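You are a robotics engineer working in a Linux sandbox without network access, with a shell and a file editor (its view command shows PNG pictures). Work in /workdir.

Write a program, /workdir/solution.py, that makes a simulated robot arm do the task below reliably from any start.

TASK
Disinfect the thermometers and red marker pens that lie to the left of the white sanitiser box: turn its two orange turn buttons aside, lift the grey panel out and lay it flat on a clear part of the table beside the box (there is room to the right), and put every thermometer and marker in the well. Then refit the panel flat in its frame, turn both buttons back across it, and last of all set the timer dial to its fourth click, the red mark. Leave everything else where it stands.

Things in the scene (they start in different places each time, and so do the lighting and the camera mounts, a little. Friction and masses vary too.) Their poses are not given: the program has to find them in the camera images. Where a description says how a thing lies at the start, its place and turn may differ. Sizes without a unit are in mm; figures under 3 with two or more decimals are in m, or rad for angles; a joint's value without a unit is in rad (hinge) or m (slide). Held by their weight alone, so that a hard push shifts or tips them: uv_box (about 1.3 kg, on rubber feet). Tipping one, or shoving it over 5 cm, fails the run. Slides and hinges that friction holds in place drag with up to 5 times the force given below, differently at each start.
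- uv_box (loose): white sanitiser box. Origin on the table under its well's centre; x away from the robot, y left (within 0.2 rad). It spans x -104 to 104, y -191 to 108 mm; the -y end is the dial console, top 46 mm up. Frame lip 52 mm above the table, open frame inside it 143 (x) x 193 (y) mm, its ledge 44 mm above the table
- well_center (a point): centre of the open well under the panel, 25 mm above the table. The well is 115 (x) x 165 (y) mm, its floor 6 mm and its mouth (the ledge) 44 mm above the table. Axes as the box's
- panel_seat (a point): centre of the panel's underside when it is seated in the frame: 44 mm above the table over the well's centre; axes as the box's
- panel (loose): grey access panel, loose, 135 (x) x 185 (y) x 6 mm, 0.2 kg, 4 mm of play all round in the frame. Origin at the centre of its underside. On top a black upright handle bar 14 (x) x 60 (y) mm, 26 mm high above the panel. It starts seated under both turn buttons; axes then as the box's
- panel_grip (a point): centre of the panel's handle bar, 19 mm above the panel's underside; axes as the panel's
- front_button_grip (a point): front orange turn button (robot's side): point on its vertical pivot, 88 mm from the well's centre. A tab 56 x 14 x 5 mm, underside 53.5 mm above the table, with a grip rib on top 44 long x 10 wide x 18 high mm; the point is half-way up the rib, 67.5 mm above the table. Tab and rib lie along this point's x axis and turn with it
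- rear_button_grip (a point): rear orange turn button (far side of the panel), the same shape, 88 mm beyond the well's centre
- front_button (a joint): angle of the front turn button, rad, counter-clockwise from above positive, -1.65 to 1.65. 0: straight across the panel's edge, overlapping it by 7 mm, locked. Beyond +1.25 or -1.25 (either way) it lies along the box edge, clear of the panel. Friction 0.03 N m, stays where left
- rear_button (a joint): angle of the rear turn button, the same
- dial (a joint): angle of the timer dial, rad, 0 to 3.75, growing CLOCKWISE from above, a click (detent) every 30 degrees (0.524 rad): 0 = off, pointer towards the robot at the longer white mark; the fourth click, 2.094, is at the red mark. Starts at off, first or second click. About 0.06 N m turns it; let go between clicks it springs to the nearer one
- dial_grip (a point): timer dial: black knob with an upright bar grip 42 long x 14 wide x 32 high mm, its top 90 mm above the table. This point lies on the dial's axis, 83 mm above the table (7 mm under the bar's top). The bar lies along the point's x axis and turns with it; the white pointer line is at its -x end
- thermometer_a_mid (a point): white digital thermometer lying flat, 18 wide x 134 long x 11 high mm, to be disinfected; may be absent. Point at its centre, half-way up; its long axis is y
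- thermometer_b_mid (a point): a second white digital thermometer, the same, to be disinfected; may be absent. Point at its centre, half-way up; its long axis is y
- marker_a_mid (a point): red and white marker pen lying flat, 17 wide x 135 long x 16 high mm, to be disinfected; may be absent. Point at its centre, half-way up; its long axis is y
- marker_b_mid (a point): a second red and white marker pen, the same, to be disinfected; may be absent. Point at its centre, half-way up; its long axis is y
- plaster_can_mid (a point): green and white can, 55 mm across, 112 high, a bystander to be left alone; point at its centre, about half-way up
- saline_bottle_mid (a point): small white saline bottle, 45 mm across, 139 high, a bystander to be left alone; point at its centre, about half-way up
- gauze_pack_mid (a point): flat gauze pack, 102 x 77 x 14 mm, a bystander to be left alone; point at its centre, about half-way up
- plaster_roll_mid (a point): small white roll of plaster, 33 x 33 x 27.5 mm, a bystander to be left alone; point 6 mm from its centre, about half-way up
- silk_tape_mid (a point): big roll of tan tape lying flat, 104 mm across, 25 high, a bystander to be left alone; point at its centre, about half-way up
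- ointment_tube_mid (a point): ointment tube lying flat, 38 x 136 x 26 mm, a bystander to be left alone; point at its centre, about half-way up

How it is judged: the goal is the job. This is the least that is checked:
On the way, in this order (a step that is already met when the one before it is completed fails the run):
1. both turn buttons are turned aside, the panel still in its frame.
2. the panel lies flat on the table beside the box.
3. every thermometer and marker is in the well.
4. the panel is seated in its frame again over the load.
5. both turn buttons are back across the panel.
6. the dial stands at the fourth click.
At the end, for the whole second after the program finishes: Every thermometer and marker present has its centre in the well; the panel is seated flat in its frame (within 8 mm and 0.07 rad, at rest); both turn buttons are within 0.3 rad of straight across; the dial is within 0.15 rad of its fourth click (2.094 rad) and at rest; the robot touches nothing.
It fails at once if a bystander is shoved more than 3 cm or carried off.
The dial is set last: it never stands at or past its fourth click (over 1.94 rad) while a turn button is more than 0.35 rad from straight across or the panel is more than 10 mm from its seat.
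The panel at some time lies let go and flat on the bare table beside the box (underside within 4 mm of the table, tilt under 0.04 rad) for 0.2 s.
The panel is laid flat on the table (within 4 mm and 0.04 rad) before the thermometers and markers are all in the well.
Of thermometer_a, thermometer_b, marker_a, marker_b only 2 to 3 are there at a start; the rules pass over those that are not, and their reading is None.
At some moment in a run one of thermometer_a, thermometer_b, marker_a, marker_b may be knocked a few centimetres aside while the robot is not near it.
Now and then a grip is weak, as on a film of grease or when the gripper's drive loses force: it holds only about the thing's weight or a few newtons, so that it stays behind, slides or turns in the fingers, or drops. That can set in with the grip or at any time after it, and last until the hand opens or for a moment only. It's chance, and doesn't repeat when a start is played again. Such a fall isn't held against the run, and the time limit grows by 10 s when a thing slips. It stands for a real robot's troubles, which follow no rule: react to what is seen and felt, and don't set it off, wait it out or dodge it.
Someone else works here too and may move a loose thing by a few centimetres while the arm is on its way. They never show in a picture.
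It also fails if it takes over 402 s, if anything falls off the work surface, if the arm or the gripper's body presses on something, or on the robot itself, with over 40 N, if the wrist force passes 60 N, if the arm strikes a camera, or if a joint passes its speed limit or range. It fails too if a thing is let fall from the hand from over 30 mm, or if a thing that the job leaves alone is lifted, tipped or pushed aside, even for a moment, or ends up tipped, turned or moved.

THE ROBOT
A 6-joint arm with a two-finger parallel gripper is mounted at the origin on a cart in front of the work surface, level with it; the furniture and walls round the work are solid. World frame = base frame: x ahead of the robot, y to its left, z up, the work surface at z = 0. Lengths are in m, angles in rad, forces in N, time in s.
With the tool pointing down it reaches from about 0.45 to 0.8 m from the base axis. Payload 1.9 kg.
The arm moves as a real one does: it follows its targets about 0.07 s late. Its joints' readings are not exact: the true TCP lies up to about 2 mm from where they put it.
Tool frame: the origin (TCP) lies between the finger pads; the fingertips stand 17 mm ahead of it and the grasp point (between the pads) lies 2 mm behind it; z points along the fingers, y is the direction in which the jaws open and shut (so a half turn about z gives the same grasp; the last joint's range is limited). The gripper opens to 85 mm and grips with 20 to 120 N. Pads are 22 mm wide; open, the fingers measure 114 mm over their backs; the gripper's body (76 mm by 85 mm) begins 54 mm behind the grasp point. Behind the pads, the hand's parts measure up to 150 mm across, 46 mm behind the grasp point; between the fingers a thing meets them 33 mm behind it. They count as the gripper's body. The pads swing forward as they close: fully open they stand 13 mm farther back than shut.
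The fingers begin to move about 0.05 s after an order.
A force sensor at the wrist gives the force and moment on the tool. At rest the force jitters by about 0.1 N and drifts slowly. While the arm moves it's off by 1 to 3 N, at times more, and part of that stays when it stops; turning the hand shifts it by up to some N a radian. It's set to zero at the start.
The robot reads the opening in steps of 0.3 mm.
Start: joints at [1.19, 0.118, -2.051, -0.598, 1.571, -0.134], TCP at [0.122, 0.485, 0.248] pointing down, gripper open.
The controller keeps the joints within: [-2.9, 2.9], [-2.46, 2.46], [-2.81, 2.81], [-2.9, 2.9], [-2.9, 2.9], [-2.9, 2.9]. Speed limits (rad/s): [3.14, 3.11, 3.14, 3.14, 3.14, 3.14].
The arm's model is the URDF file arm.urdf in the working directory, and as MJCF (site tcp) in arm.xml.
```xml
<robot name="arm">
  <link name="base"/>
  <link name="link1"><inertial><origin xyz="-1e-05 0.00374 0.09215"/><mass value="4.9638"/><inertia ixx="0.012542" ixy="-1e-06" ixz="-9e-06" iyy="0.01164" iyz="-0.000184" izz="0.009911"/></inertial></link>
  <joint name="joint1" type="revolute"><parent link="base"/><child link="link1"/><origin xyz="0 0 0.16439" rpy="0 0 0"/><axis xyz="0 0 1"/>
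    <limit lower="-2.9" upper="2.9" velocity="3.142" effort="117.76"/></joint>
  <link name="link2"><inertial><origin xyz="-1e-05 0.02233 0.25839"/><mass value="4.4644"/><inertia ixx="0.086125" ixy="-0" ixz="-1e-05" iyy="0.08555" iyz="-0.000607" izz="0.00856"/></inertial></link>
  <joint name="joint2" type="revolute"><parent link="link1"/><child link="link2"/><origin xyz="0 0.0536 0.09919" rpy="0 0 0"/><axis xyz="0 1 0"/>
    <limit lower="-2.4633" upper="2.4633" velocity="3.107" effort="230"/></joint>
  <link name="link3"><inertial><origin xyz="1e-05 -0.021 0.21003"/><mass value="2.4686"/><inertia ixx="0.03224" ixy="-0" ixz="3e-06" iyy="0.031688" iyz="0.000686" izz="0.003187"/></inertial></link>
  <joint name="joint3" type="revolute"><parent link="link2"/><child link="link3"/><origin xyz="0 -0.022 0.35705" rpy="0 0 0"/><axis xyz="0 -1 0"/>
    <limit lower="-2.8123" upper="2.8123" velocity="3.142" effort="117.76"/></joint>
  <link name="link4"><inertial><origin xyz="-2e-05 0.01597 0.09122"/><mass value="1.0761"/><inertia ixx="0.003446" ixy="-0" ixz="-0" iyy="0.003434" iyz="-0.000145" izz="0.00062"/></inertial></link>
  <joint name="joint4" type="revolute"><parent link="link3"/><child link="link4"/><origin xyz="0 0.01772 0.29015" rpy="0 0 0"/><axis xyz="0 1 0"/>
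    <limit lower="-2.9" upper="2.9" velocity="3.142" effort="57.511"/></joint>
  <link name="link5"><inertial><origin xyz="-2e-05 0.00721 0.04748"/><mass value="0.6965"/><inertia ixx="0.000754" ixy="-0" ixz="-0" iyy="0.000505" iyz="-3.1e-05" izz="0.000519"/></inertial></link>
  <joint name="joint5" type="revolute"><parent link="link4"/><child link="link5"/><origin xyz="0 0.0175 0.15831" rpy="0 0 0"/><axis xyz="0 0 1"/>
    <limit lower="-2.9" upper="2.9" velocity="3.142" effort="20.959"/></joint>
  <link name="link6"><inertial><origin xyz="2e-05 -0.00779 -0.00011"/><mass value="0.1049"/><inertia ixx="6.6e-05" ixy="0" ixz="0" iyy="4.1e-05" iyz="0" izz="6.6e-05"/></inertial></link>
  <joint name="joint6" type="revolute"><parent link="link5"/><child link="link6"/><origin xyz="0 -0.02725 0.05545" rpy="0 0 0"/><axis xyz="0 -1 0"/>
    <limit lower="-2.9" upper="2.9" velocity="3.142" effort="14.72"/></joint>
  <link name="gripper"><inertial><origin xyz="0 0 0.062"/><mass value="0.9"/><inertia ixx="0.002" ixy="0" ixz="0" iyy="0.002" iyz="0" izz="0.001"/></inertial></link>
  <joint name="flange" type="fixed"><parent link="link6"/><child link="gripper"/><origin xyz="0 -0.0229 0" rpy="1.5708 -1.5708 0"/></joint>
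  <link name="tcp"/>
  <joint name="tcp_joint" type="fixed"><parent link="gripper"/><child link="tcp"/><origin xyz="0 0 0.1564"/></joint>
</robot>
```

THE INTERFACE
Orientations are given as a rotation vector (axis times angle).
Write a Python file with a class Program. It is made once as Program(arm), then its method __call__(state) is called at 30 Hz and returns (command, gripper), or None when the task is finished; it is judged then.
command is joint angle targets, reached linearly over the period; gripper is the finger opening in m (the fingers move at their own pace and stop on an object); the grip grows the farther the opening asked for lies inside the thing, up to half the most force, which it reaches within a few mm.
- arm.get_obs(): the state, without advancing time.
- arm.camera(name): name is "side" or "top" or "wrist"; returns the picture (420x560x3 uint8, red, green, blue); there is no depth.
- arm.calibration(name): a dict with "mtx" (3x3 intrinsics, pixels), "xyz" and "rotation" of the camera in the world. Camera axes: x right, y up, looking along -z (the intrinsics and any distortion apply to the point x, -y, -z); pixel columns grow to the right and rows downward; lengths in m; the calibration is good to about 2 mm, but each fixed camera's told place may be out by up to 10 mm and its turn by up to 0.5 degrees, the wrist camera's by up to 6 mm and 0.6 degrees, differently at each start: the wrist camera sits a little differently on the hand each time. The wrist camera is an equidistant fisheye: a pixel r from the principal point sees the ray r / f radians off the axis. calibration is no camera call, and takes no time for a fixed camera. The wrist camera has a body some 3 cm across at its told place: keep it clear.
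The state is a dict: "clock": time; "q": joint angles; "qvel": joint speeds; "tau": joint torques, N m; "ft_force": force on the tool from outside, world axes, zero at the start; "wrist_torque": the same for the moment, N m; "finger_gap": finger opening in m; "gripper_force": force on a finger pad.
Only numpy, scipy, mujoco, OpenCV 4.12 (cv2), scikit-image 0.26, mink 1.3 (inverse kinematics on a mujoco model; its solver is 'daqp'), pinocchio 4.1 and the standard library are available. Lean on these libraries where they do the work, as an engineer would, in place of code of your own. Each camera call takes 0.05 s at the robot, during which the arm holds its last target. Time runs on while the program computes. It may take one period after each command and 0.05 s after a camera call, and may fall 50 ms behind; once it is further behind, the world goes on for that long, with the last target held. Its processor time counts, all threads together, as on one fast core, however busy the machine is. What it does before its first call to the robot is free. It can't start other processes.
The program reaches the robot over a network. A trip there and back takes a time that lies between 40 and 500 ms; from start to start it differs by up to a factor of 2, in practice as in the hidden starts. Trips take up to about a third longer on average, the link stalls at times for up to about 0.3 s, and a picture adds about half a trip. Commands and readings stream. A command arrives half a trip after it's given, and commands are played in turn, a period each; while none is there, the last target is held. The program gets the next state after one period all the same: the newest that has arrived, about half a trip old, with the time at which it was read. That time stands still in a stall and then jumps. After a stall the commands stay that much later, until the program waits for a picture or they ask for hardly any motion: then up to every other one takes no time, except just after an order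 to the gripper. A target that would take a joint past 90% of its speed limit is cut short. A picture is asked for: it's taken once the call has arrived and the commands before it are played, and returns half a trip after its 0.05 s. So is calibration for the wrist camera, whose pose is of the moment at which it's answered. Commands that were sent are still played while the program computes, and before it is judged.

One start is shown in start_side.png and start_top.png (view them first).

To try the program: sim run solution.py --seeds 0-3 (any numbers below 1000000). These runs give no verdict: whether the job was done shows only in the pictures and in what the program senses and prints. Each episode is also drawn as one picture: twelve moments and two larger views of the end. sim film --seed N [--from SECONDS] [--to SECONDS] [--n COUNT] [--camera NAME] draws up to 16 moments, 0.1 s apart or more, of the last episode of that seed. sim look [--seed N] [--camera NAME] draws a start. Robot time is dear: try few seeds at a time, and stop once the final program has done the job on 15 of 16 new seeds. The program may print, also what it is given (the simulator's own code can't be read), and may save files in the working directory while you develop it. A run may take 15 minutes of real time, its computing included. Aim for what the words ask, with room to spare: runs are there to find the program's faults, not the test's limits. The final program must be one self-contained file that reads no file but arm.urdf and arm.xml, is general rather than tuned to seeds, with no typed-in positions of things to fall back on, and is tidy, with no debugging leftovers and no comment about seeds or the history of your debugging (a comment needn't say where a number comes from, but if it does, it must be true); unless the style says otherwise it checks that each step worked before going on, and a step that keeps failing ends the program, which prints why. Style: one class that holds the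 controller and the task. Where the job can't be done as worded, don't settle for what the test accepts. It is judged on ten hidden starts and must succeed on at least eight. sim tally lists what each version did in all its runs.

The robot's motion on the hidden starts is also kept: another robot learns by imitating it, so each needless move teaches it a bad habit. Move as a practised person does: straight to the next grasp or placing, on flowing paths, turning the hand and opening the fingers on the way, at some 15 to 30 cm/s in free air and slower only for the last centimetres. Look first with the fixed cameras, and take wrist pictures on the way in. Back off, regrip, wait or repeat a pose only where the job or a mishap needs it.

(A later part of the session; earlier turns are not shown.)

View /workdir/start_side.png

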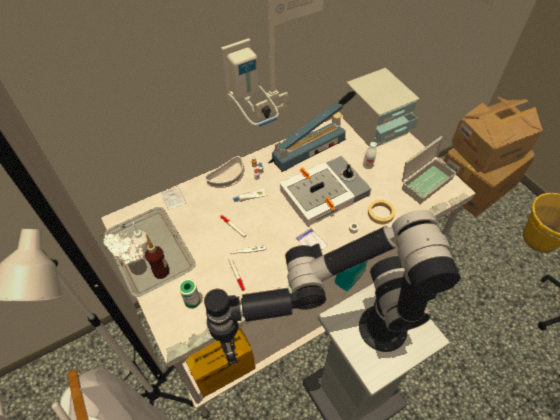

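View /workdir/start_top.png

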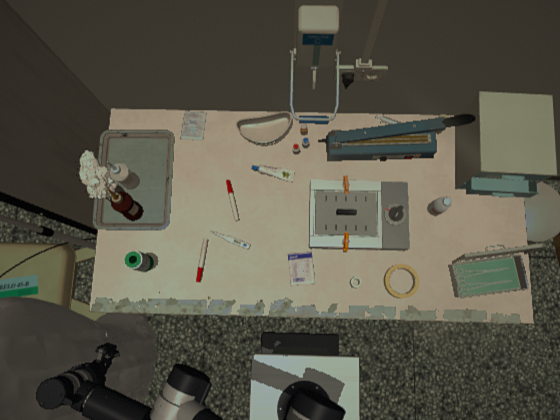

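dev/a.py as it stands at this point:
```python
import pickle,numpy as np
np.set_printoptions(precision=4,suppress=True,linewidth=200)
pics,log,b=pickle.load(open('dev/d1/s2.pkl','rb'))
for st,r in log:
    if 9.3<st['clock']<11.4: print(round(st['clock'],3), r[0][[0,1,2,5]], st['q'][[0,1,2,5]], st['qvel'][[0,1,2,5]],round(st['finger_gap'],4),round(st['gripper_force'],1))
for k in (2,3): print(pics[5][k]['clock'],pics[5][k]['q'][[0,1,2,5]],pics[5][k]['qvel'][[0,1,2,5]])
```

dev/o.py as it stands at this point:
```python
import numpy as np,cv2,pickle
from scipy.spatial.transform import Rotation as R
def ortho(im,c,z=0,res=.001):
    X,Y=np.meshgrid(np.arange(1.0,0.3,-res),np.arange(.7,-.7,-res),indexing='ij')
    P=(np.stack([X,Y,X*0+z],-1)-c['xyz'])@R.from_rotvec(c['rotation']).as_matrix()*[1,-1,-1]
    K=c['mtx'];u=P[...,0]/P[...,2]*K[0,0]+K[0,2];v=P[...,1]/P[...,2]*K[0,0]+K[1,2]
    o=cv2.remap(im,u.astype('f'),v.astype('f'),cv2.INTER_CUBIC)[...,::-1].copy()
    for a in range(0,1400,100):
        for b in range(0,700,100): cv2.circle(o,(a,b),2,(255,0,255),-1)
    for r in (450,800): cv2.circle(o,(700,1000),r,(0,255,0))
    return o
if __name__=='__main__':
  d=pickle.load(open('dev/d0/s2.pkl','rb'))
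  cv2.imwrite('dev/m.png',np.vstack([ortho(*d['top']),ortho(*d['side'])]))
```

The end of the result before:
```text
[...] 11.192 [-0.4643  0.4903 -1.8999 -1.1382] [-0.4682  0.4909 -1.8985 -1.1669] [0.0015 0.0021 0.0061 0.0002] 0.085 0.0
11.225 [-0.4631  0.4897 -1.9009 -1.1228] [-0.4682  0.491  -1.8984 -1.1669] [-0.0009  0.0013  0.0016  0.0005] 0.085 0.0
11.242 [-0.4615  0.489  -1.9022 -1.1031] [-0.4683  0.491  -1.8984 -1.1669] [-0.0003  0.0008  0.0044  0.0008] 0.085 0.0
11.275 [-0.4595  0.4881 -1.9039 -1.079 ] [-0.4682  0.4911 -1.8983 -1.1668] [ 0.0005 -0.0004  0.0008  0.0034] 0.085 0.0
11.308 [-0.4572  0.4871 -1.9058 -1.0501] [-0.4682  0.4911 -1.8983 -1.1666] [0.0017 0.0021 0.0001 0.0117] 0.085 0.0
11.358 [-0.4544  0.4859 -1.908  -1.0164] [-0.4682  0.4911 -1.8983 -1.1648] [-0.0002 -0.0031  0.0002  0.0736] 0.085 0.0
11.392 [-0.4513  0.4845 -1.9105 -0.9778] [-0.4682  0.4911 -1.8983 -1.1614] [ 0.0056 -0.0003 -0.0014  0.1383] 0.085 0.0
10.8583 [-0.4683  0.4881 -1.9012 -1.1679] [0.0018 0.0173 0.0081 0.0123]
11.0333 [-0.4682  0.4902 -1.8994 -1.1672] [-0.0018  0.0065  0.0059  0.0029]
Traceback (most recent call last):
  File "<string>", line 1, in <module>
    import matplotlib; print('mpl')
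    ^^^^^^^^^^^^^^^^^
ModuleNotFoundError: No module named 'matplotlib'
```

```bash
cd /workdir; cat > dev/v.py <<'E'
import numpy as np, cv2, pickle, mujoco
from collections import namedtuple
from scipy.spatial.transform import Rotation as R
from scipy.optimize import least_squares
np.set_printoptions(precision=4,suppress=True,linewidth=200)
m=mujoco.MjModel.from_xml_path('arm.xml'); D=mujoco.MjData(m)
def T(p,r):
    M=np.eye(4);M[:3,:3]=cv2.Rodrigues(np.array(r,float))[0];M[:3,3]=p;return M
def fk(q):
    D.qpos[:]=q;mujoco.mj_kinematics(m,D);M=np.eye(4);M[:3,:3]=D.site_xmat[0].reshape(3,3);M[:3,3]=D.site_xpos[0];return M
def ap(M,P): return P@M[:3,:3].T+M[:3,3]
def proj(C,K,P):
    p=(P-C[:3,3])@C[:3,:3]*[1,-1,-1]; r=np.hypot(p[...,0],p[...,1])+1e-12
    return p[...,:2]*(np.arctan2(r,p[...,2])/r)[...,None]*K[0,0]+K[:2,2]
def samp(im,uv): return cv2.remap(im,uv.astype('f'),None,cv2.INTER_CUBIC)
def rect(im,C,K,M,z,xr,yr,res):
    X,Y=np.meshgrid(np.arange(xr[1],xr[0],-res),np.arange(yr[1],yr[0],-res),indexing='ij')
    return samp(im,proj(C,K,ap(M,np.stack([X,Y,X*0+z],-1))))
d=pickle.load(open('dev/d0/s0.pkl','rb'));c=d['wrist'][1];K=c['mtx'];MOUNT=np.linalg.inv(fk(d['st']['q']))@T(c['xyz'],c['rotation'])
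E
cat > dev/a.py <<'E'
import sys;sys.path.insert(0,'dev')
from v import *
out=[]
for s,k,uv in ((6,3,[(152,2),(446,27),(423,222),(147,212)]),(2,1,[(206,5),(437,30),(409,218),(180,193)])):
    im,c,o,o2=pickle.load(open(f'dev/d1/s{s}.pkl','rb'))[0][k];C=fk(o['q'])@MOUNT
    P=np.array([[1,1,0],[1,-1,0],[-1,-1,0],[-1,1,0]])*[.0675,.0925,0]+[0,0,.05]
    r=least_squares(lambda x:(proj(C,K,ap(T(x[:3],[0,0,x[3]]),P))-uv).ravel(),[.55,0,0,0]);print(r.x,r.fun)
    M=T(r.x[:3],[0,0,r.x[3]])
    a=rect(im,C,K,M,.05,(-.12,.12),(-.108,.12),.00025);b=rect(im,C,K,M,.0465,(-.12,.12),(-.2,-.108),.00025)
    a=cv2.convertScaleAbs(np.hstack([a,b])[...,::-1],alpha=1.5)
    for i in range(0,1280,40):
        for j in range(0,960,40): cv2.circle(a,(i,j),1+(i==480)+(j==480),(255,0,255),-1)
    out.append(a)
cv2.imwrite('dev/m.png',np.vstack(out))
im,c,o,o2=pickle.load(open(f'dev/d1/s2.pkl','rb'))[0][7];C=fk(o['q'])@MOUNT
cv2.imwrite('dev/m2.png',cv2.convertScaleAbs(rect(im,C,K,np.eye(4),.009,(.46,.66),(.24,.46),.0002)[...,::-1],alpha=1.4))
E
python3 dev/a.py
```

View /workdir/dev/m.png

View /workdir/dev/m2.png

```text
[ 0.6071  0.0499  0.0078 -0.0565] [ 0.6073  0.356  -1.9595 -1.6871  1.2329  3.1404  0.5036 -1.4669]
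[ 0.5441 -0.075   0.0136 -0.1052] [-10.317    2.2609   3.0644  12.9225   7.074   -7.3983   0.0585  -6.9697]
```

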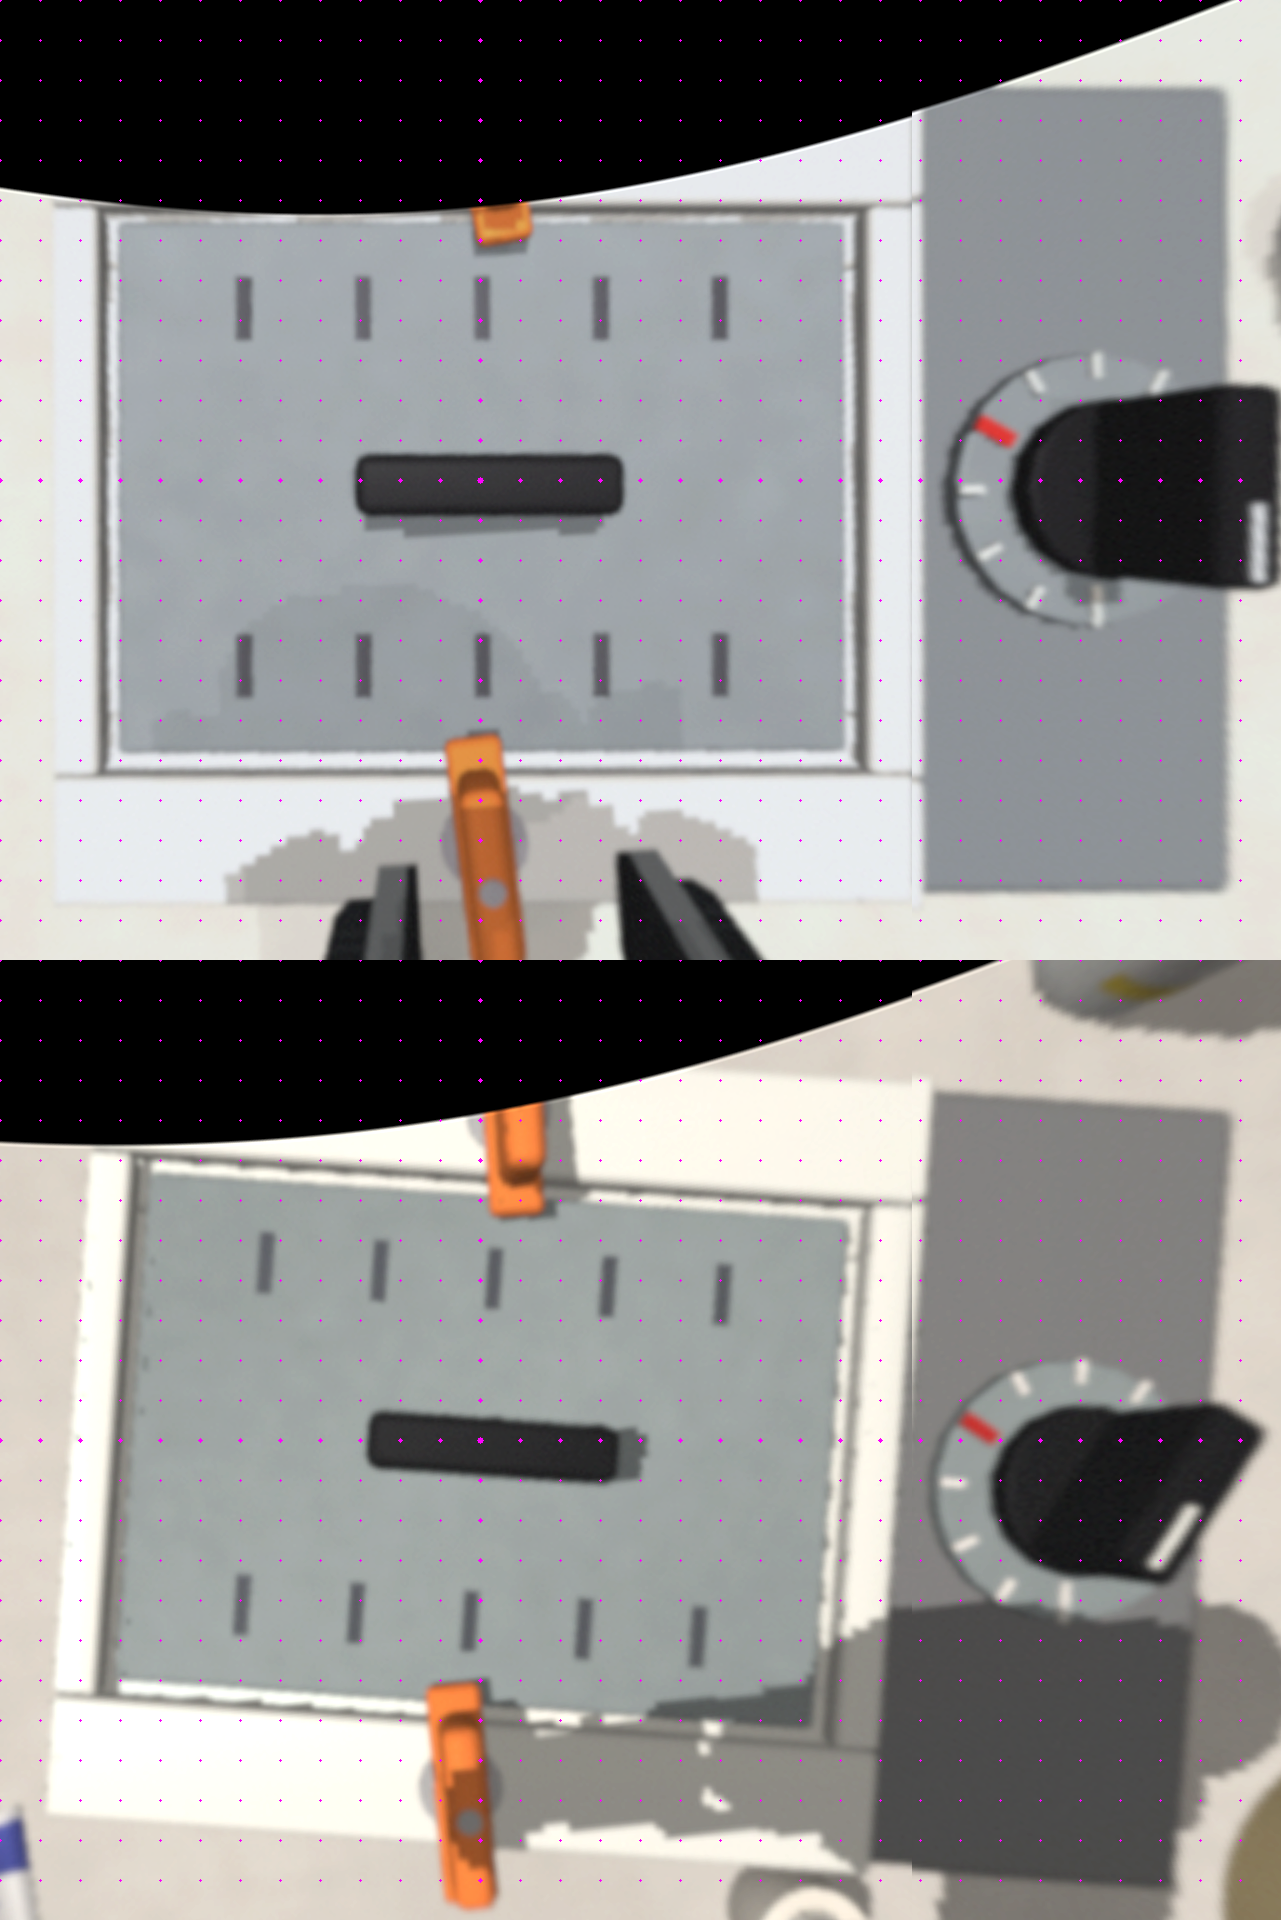

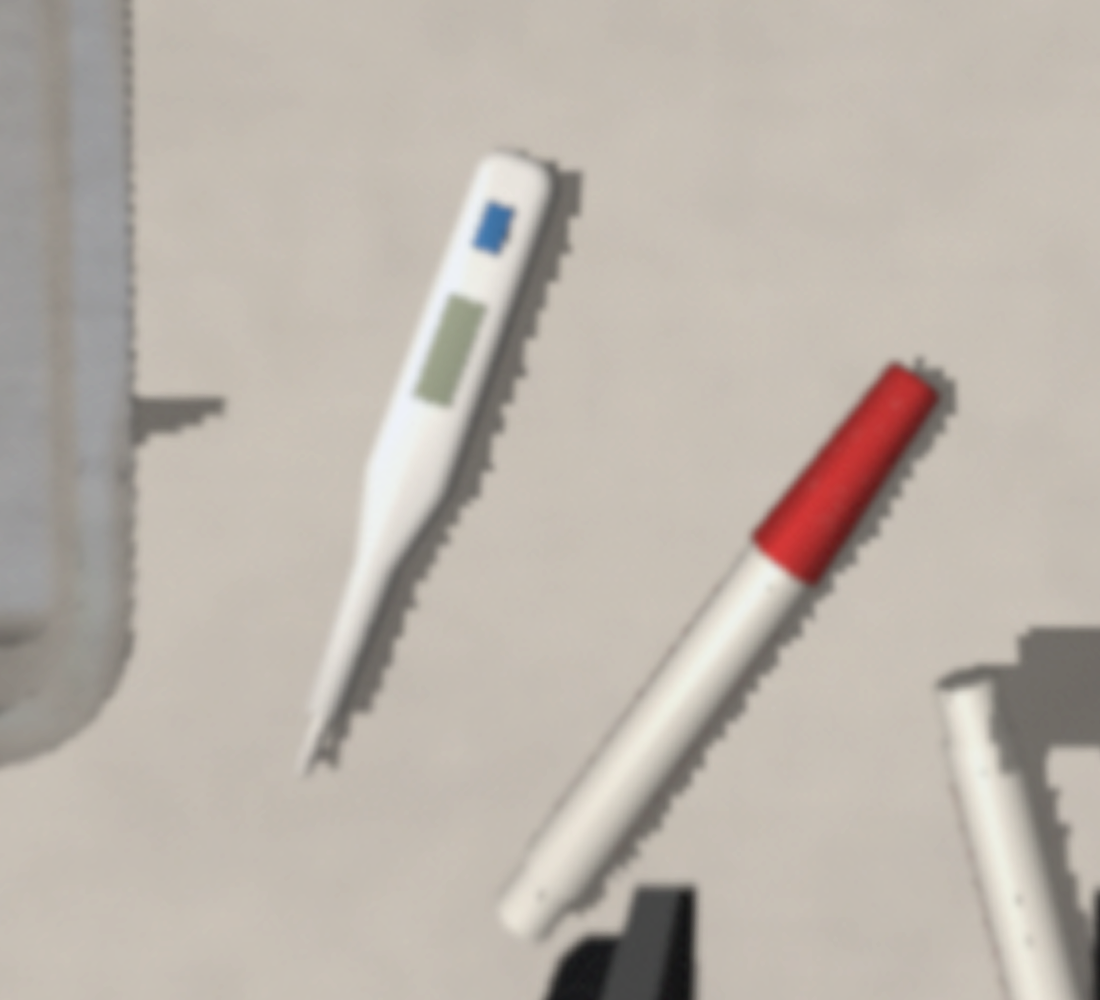

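```bash
cd /workdir; cat > dev/b.py <<'E'
import sys;sys.path.insert(0,'dev')
from v import *
# slot centroids -> bundle adjustment of mount + panel pose
S=np.array([[x,y,.0502] for x in(-.045,.045) for y in np.arange(-2,3)*.03])
init={6:[.606,.05,-.056],4:[.5,.146,-.16],2:[.548,-.072,-.17]}
res={}
out=[]
for s in init:
    pics=pickle.load(open(f'dev/d1/s{s}.pkl','rb'))[0];obs=[]
    for k,(im,c,o,o2) in enumerate(pics):
        C=fk(o['q'])@MOUNT;best=None;g=np.log(im.mean(2).astype('f')+5)
        for dy in np.arange(-.06,.061,.02):
          for dz in (-.006,0,.006):
            M=T([*init[s][:2],dz],[0,0,init[s][2]+dy]);a=rect(g,C,K,M,.05,(-.09,.09),(-.1,.1),.001)
            t=np.ones((24,12),'f');t[4:20,4:8]=0
            n=np.pad(cv2.matchTemplate(a+np.random.randn(*a.shape).astype('f')*.01,t,cv2.TM_CCOEFF_NORMED),((12,11),(6,5)));nd=cv2.dilate(n,np.ones((3,3)))
            ij=np.round([[90-p[0]*1000,100-p[1]*1000] for p in S]).astype(int)
            sc=sum(nd[i-25:i+26,j-25:j+26].clip(0)**2 for i,j in ij);u=np.unravel_index(sc.argmax(),sc.shape)
            if best is None or sc.max()>best[0]:best=(sc.max(),M@T([(25-u[0])/1e3,(25-u[1])/1e3,0],[0,0,0]))
        M=best[1];cnt=0
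        for p in S:
            a=rect(g,C,K,M@T(p,[0,0,0]),0,(-.01599,.016),(-.00999,.01),.0002);t=np.ones((121,61),'f');t[20:101,20:41]=0;t=cv2.GaussianBlur(t,(0,0),3)
            n=cv2.matchTemplate(a,t,cv2.TM_CCOEFF_NORMED);i,j=np.unravel_index(n.argmax(),n.shape)
            if n.max()>.9 and a.std()>.02: obs.append((k,p,proj(C,K,ap(M,p+[(20-i)*.0002,(20-j)*.0002,0]))));cnt+=1
        print(s,k,round(best[0],1),cnt,end=' | ')
    print()
    for name,qf in (('o2',lambda p:p[3]['q']),('back',lambda p:p[2]['q']-.05*p[2]['qvel']),('o',lambda p:p[2]['q'])):
        H=[fk(qf(p)) for p in pics]
        def f(x):
            Mo=T(x[:3],[0,0,0])@MOUNT@T([0,0,0],x[3:6]);B=T([x[6],x[7],0],[0,0,x[8]])
            return np.r_[np.concatenate([proj(H[k]@Mo,K,ap(B,p))-uv for k,p,uv in obs]),x[:3]/.01,x[3:6]/.02]
        r=least_squares(f,[0]*6+init[s]);print(name,r.x,r.fun.std())
    e=r.fun[:-6].reshape(-1,2);ks=np.array([o[0] for o in obs])
    print([(k,e[ks==k].mean(0).round(1).tolist(),e[ks==k].std(0).mean().round(2).item()) for k in set(ks.tolist())])
    x=r.x;res[s]=(T(x[:3],[0,0,0])@MOUNT@T([0,0,0],x[3:6]),T([x[6],x[7],0],[0,0,x[8]]))
pickle.dump(res,open('dev/d1/cal.pkl','wb'))
# fingers in the plane of the pads' camera-side face
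rows=[]
for k in (1,2,4):
  row=[]
  for s in init:
    im=pickle.load(open(f'dev/d1/s{s}.pkl','rb'))[0][k][0]
    Z,Y=np.meshgrid(np.arange(.03,-.03,-.0002),np.arange(-.06,.06,.0002),indexing='ij')
    a=cv2.convertScaleAbs(samp(im,proj(res[s][0],K,np.stack([Z*0+.011,Y,Z],-1)))[...,::-1],alpha=1.7)
    for i in range(0,600,50):
        for j in range(0,300,50): cv2.circle(a,(i,j),1+(i==300)+(j==150),(255,0,255),-1)
    row.append(a)
  rows.append(np.hstack(row))
cv2.imwrite('dev/m.png',np.vstack(rows))
E
python3 dev/b.py
```

View /workdir/dev/m.png

```text
6 0 7.7 10 | 6 1 8.4 10 | 6 2 4.9 5 | 6 3 9.1 10 | 6 4 7.8 9 | 6 5 4.4 5 | 6 6 7.9 9 | 6 7 3.4 4 | 
o2 [ 0.0026 -0.0021  0.005  -0.0106 -0.0011  0.0107  0.6062  0.052  -0.0426] 0.9085920532266876
back [ 0.0011 -0.0024  0.0052 -0.0041 -0.0021  0.0069  0.606   0.0517 -0.047 ] 0.4951075554868066
o [ 0.0015 -0.0021  0.005  -0.0062 -0.0008  0.0083  0.6059  0.0518 -0.0458] 0.5948138999276144
[(0, [-0.4, 0.1], 0.15), (1, [0.1, 0.2], 0.29), (2, [0.5, -0.8], 0.12), (3, [-0.1, -0.0], 0.31), (4, [0.7, -0.1], 0.48), (5, [-1.7, 0.3], 0.49), (6, [-0.1, -0.1], 0.31), (7, [1.0, 0.5], 0.24)]
4 0 5.5 6 | 4 1 6.4 8 | 4 2 4.0 5 | 4 3 2.5 2 | 4 4 7.1 8 | 4 5 7.2 9 | 4 6 6.3 7 | 4 7 7.0 8 | 
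o2 [-0.0036 -0.0005 -0.0058  0.014   0.0023  0.0006  0.5265  0.1441 -0.1687] 1.1912891095255378
back [-0.0024 -0.0009 -0.0046  0.0083 -0.0012  0.0008  0.5268  0.1436 -0.1692] 0.7181637100156
o [-0.0025 -0.0008 -0.0047  0.0086 -0.0004  0.0005  0.5267  0.1437 -0.1692] 0.750574998055594
[(0, [-0.1, 0.8], 0.1), (1, [-1.4, -0.9], 0.47), (2, [0.3, 0.9], 0.46), (3, [0.4, -0.6], 0.13), (4, [0.5, 0.8], 0.39), (5, [-0.1, -0.5], 0.39), (6, [0.8, -0.6], 0.22), (7, [0.1, 0.3], 0.24)]
2 0 1.7 2 | 2 1 8.6 10 | 2 2 8.7 10 | 2 3 3.0 3 | 2 4 6.7 7 | 2 5 8.3 10 | 2 6 7.2 8 | 2 7 0.2 0 | 
o2 [ 0.0261  0.0046  0.0029 -0.0828  0.0186  0.0518  0.5478 -0.0721 -0.1118] 6.6124389030801165
back [ 0.0225  0.0027  0.0021 -0.0717  0.0125  0.0467  0.5472 -0.0719 -0.1164] 6.235190773381966
o [ 0.0232  0.0032  0.0023 -0.0741  0.014   0.0473  0.5473 -0.072  -0.116 ] 6.324237658666845
[(0, [-5.7, 13.9], 0.64), (1, [-1.3, 0.1], 1.02), (2, [-2.7, 3.6], 1.36), (3, [30.3, 2.1], 1.71), (4, [-1.7, -2.3], 1.6), (5, [0.2, -5.7], 1.95), (6, [-4.1, 0.5], 2.13)]
```

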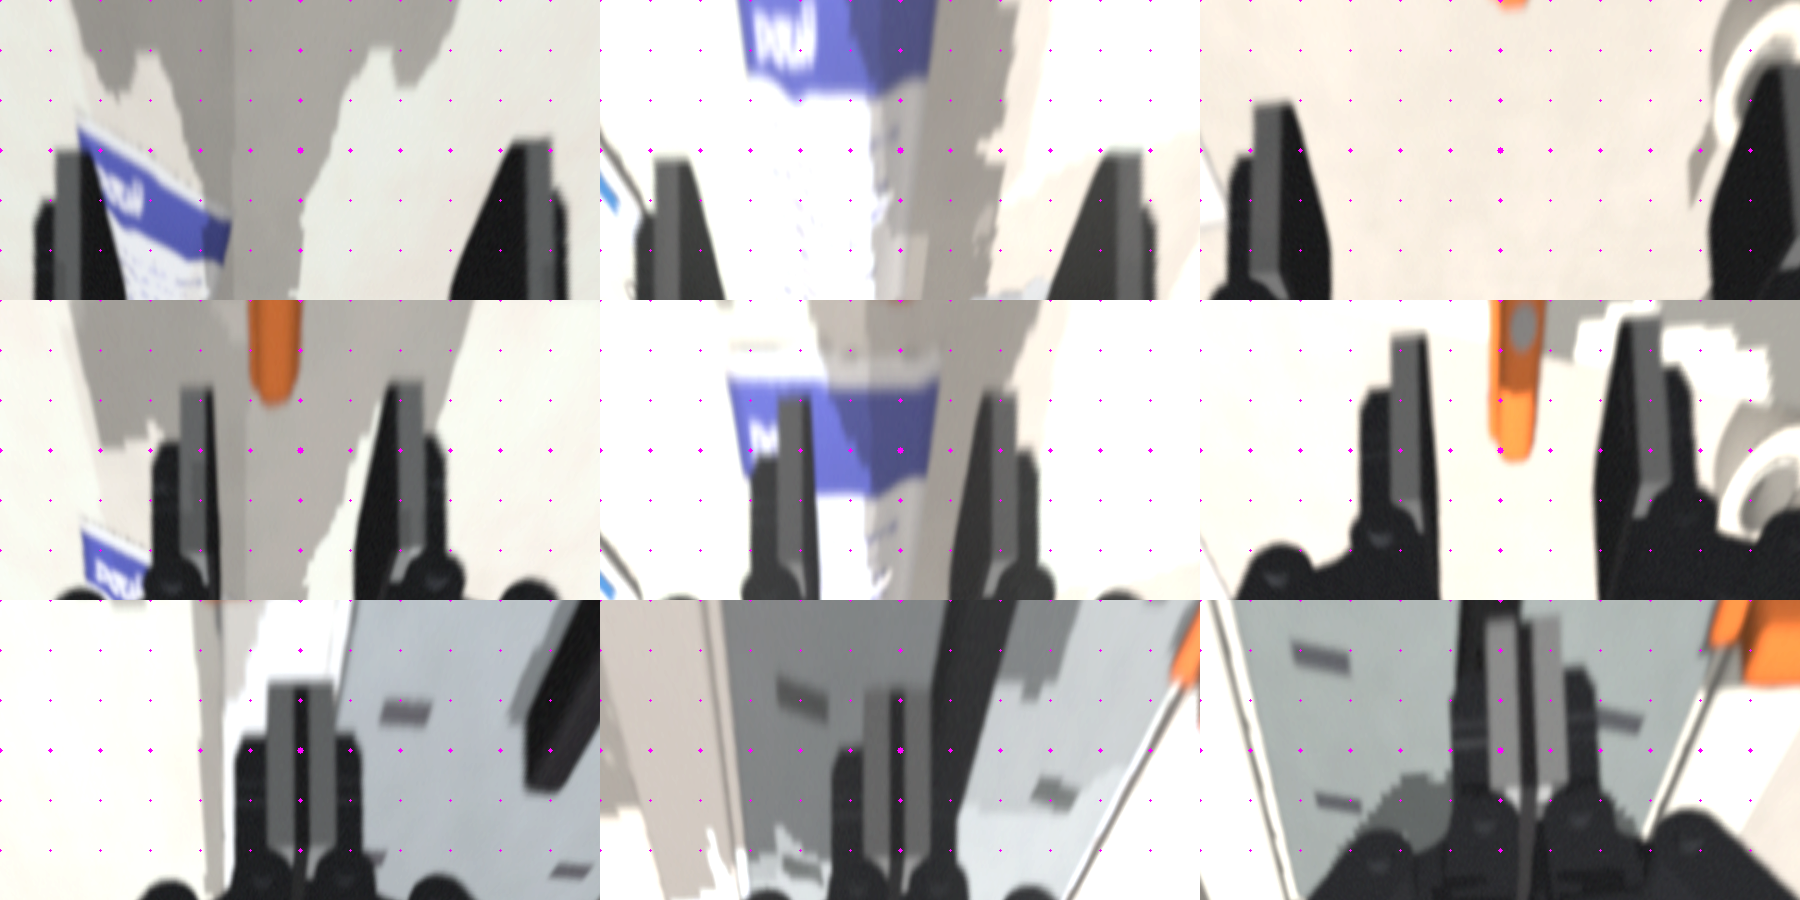

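```bash
cd /workdir; mkdir -p dev/L; for s in $(seq 8 47); do for c in top side; do f=$(sim look --seed $s --camera $c | awk '{print $2}'); mv $f dev/L/${c}$s.png; done; done
cat > dev/reg.py <<'E'
import sys;sys.path.insert(0,'dev')
from v import *
# approximate calibration of the look pictures, by registration to a calibrated one
out={}
for s in range(8):
    d=pickle.load(open(f'dev/d0/s{s}.pkl','rb'));out[s]={c:d[c] for c in('top','side')}
sift=cv2.SIFT_create(contrastThreshold=.015)
def feat(im):
    k,f=sift.detectAndCompute(cv2.cvtColor(im,cv2.COLOR_RGB2GRAY),None);return np.array([p.pt for p in k]),f
for cam in('top','side'):
  refs=[]
  for r in (0,):
    im,c=out[r][cam];uv,f=feat(im);d=R.from_rotvec(c['rotation']).apply(np.c_[uv,np.ones(len(uv))]@np.linalg.inv(c['mtx']).T*[1,-1,-1]);P=c['xyz']+d*((.015-c['xyz'][2])/d[:,2])[:,None]
    ok=(P[:,0]>.27)&(P[:,0]<.94)&(abs(P[:,1])<.68);P=P[ok];f0=f[ok]
  for s in range(8,48):
    im=cv2.imread(f'dev/L/{cam}{s}.png')[...,::-1].copy();uv,f=feat(im)
    mm=[a for a,b in cv2.BFMatcher().knnMatch(f0,f,2) if a.distance<.8*b.distance];A=P[[a.queryIdx for a in mm]];B=uv[[a.trainIdx for a in mm]]
    def e(x):
        p=(A-x[:3])@R.from_rotvec(x[3:]).as_matrix()*[1,-1,-1];return np.r_[(p[:,:2]/p[:,2:]*c['mtx'][0,0]+c['mtx'][:2,2]-B).ravel(),(x[:3]-c['xyz'])/.03]
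    x=least_squares(e,np.r_[c['xyz'],c['rotation']],loss='soft_l1').x;r=least_squares(e,x,loss='cauchy')
    out.setdefault(s,{})[cam]=(im,dict(mtx=c['mtx'],xyz=r.x[:3],rotation=r.x[3:]));print(len(mm),np.median(abs(r.fun)).round(1),end='; ')
pickle.dump(out,open('dev/starts.pkl','wb'))
from o import ortho
for f,a in(('m',8),('m2',28)):
    ims=[cv2.resize(ortho(*out[s]['top'])[100:,100:1300],None,fx=.4,fy=.4,interpolation=cv2.INTER_AREA) for s in range(a,a+20)]
    cv2.imwrite(f'dev/{f}.png',np.vstack([np.hstack(ims[i:i+4]) for i in range(0,20,4)]))
E
python3 dev/reg.py
```

View /workdir/dev/m.png

View /workdir/dev/m2.png

```text
232 0.5; 220 0.9; 228 0.6; 211 0.6; 236 0.7; 260 0.6; 185 0.9; 186 0.9; 214 0.9; 260 0.5; 262 0.9; 233 0.8; 157 0.9; 225 0.7; 253 0.9; 177 0.6; 181 0.6; 174 0.7; 233 0.8; 226 0.7; 208 0.6; 269 0.7; 197 0.9; 197 0.9; 197 0.5; 163 0.9; 215 0.7; 242 0.5; 210 0.9; 258 0.4; 237 0.8; 235 1.1; 247 0.8; 281 0.6; 201 1.1; 251 0.7; 195 0.5; 198 0.6; 218 0.8; 214 0.8; 180 1.4; 151 0.9; 170 1.1; 148 0.5; 173 1.1; 179 0.8; 124 1.6; 156 1.9; 155 1.2; 176 0.7; 228 1.0; 184 0.7; 70 3.4; 140 1.0; 167 1.0; 112 1.2; 150 1.3; 131 1.3; 186 0.9; 165 0.9; 178 0.8; 177 1.1; 129 0.8; 158 0.6; 145 1.3; 131 1.1; 176 1.1; 186 0.8; 188 0.9; 209 0.8; 204 0.7; 192 1.0; 208 0.7; 199 0.9; 179 0.7; 156 0.7; 135 0.6; 145 1.1; 159 0.7; 217 1.2;
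```

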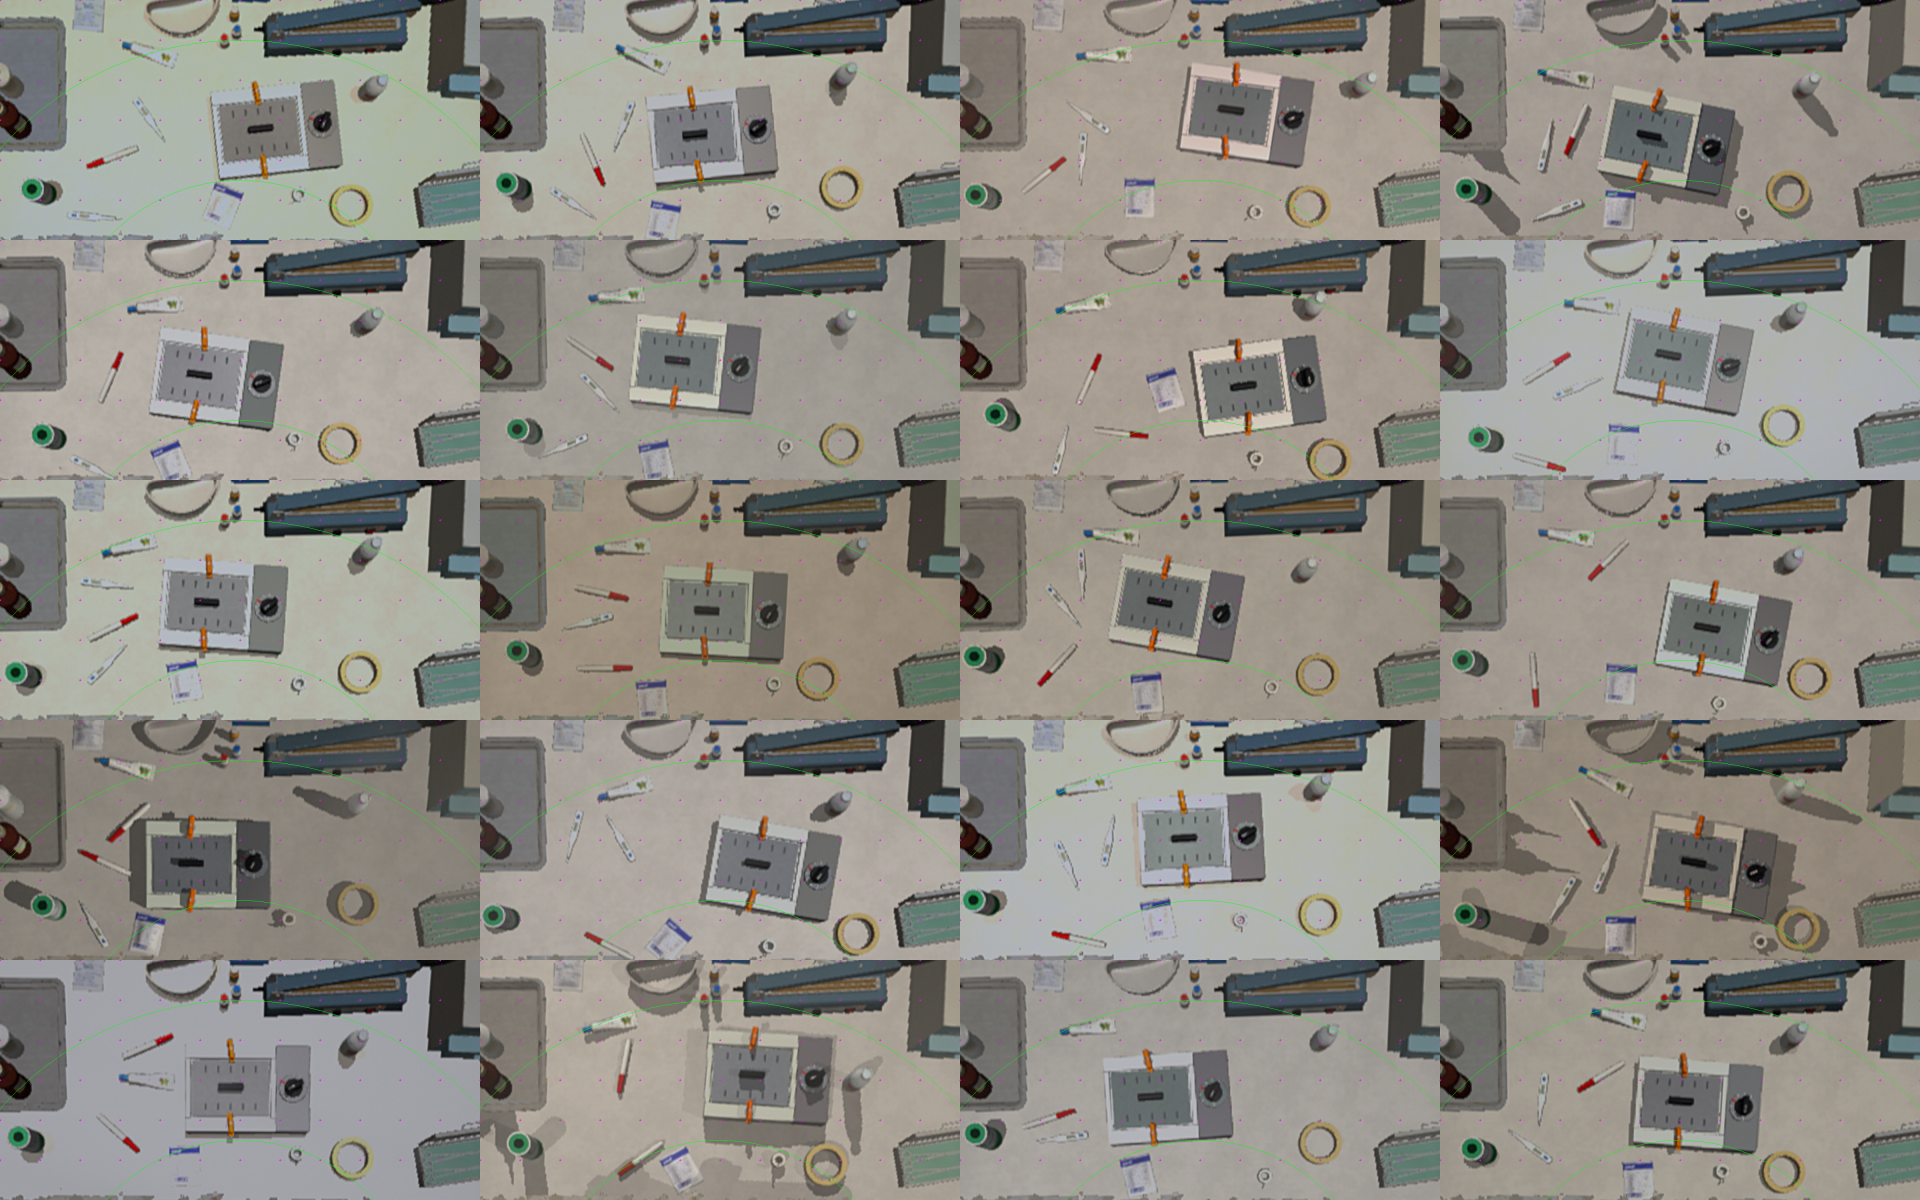

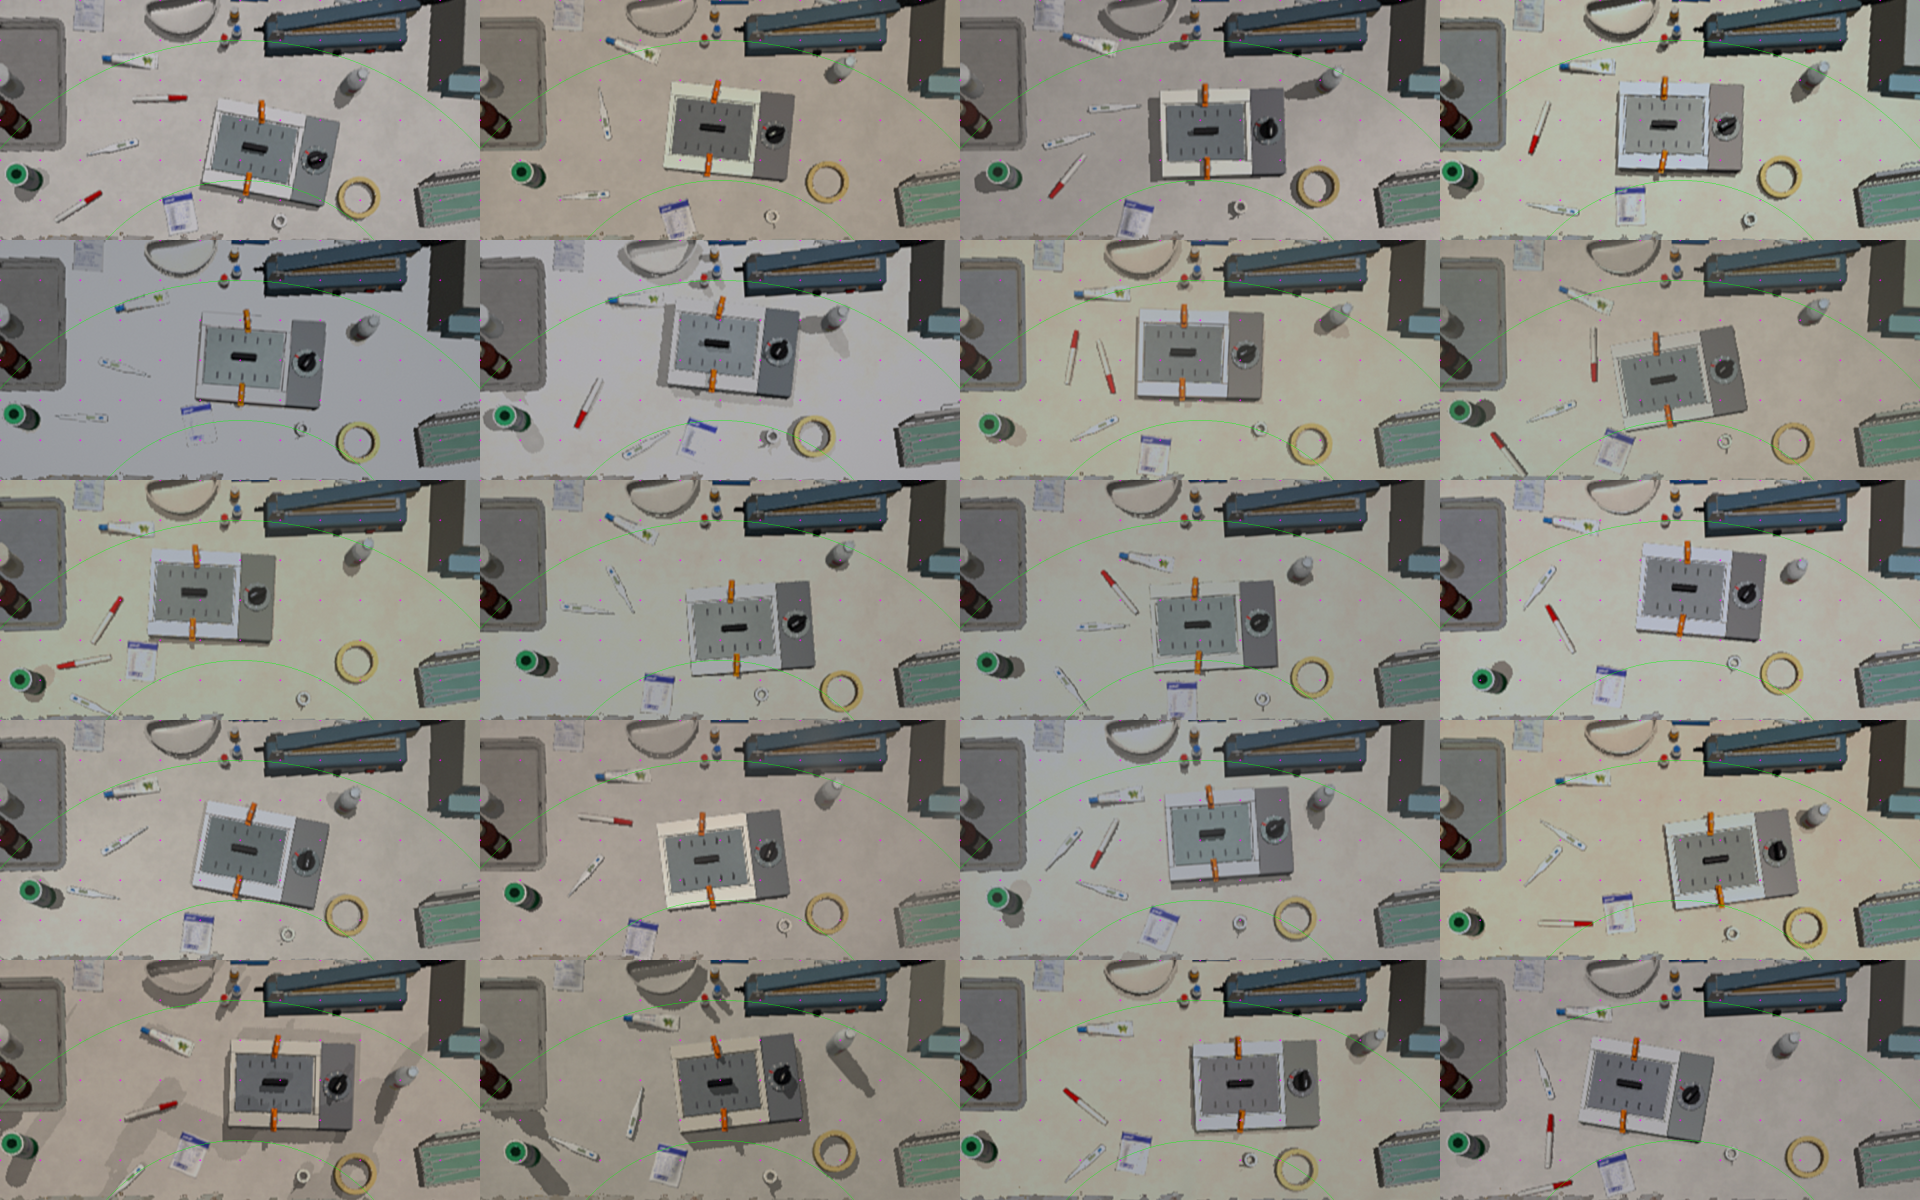

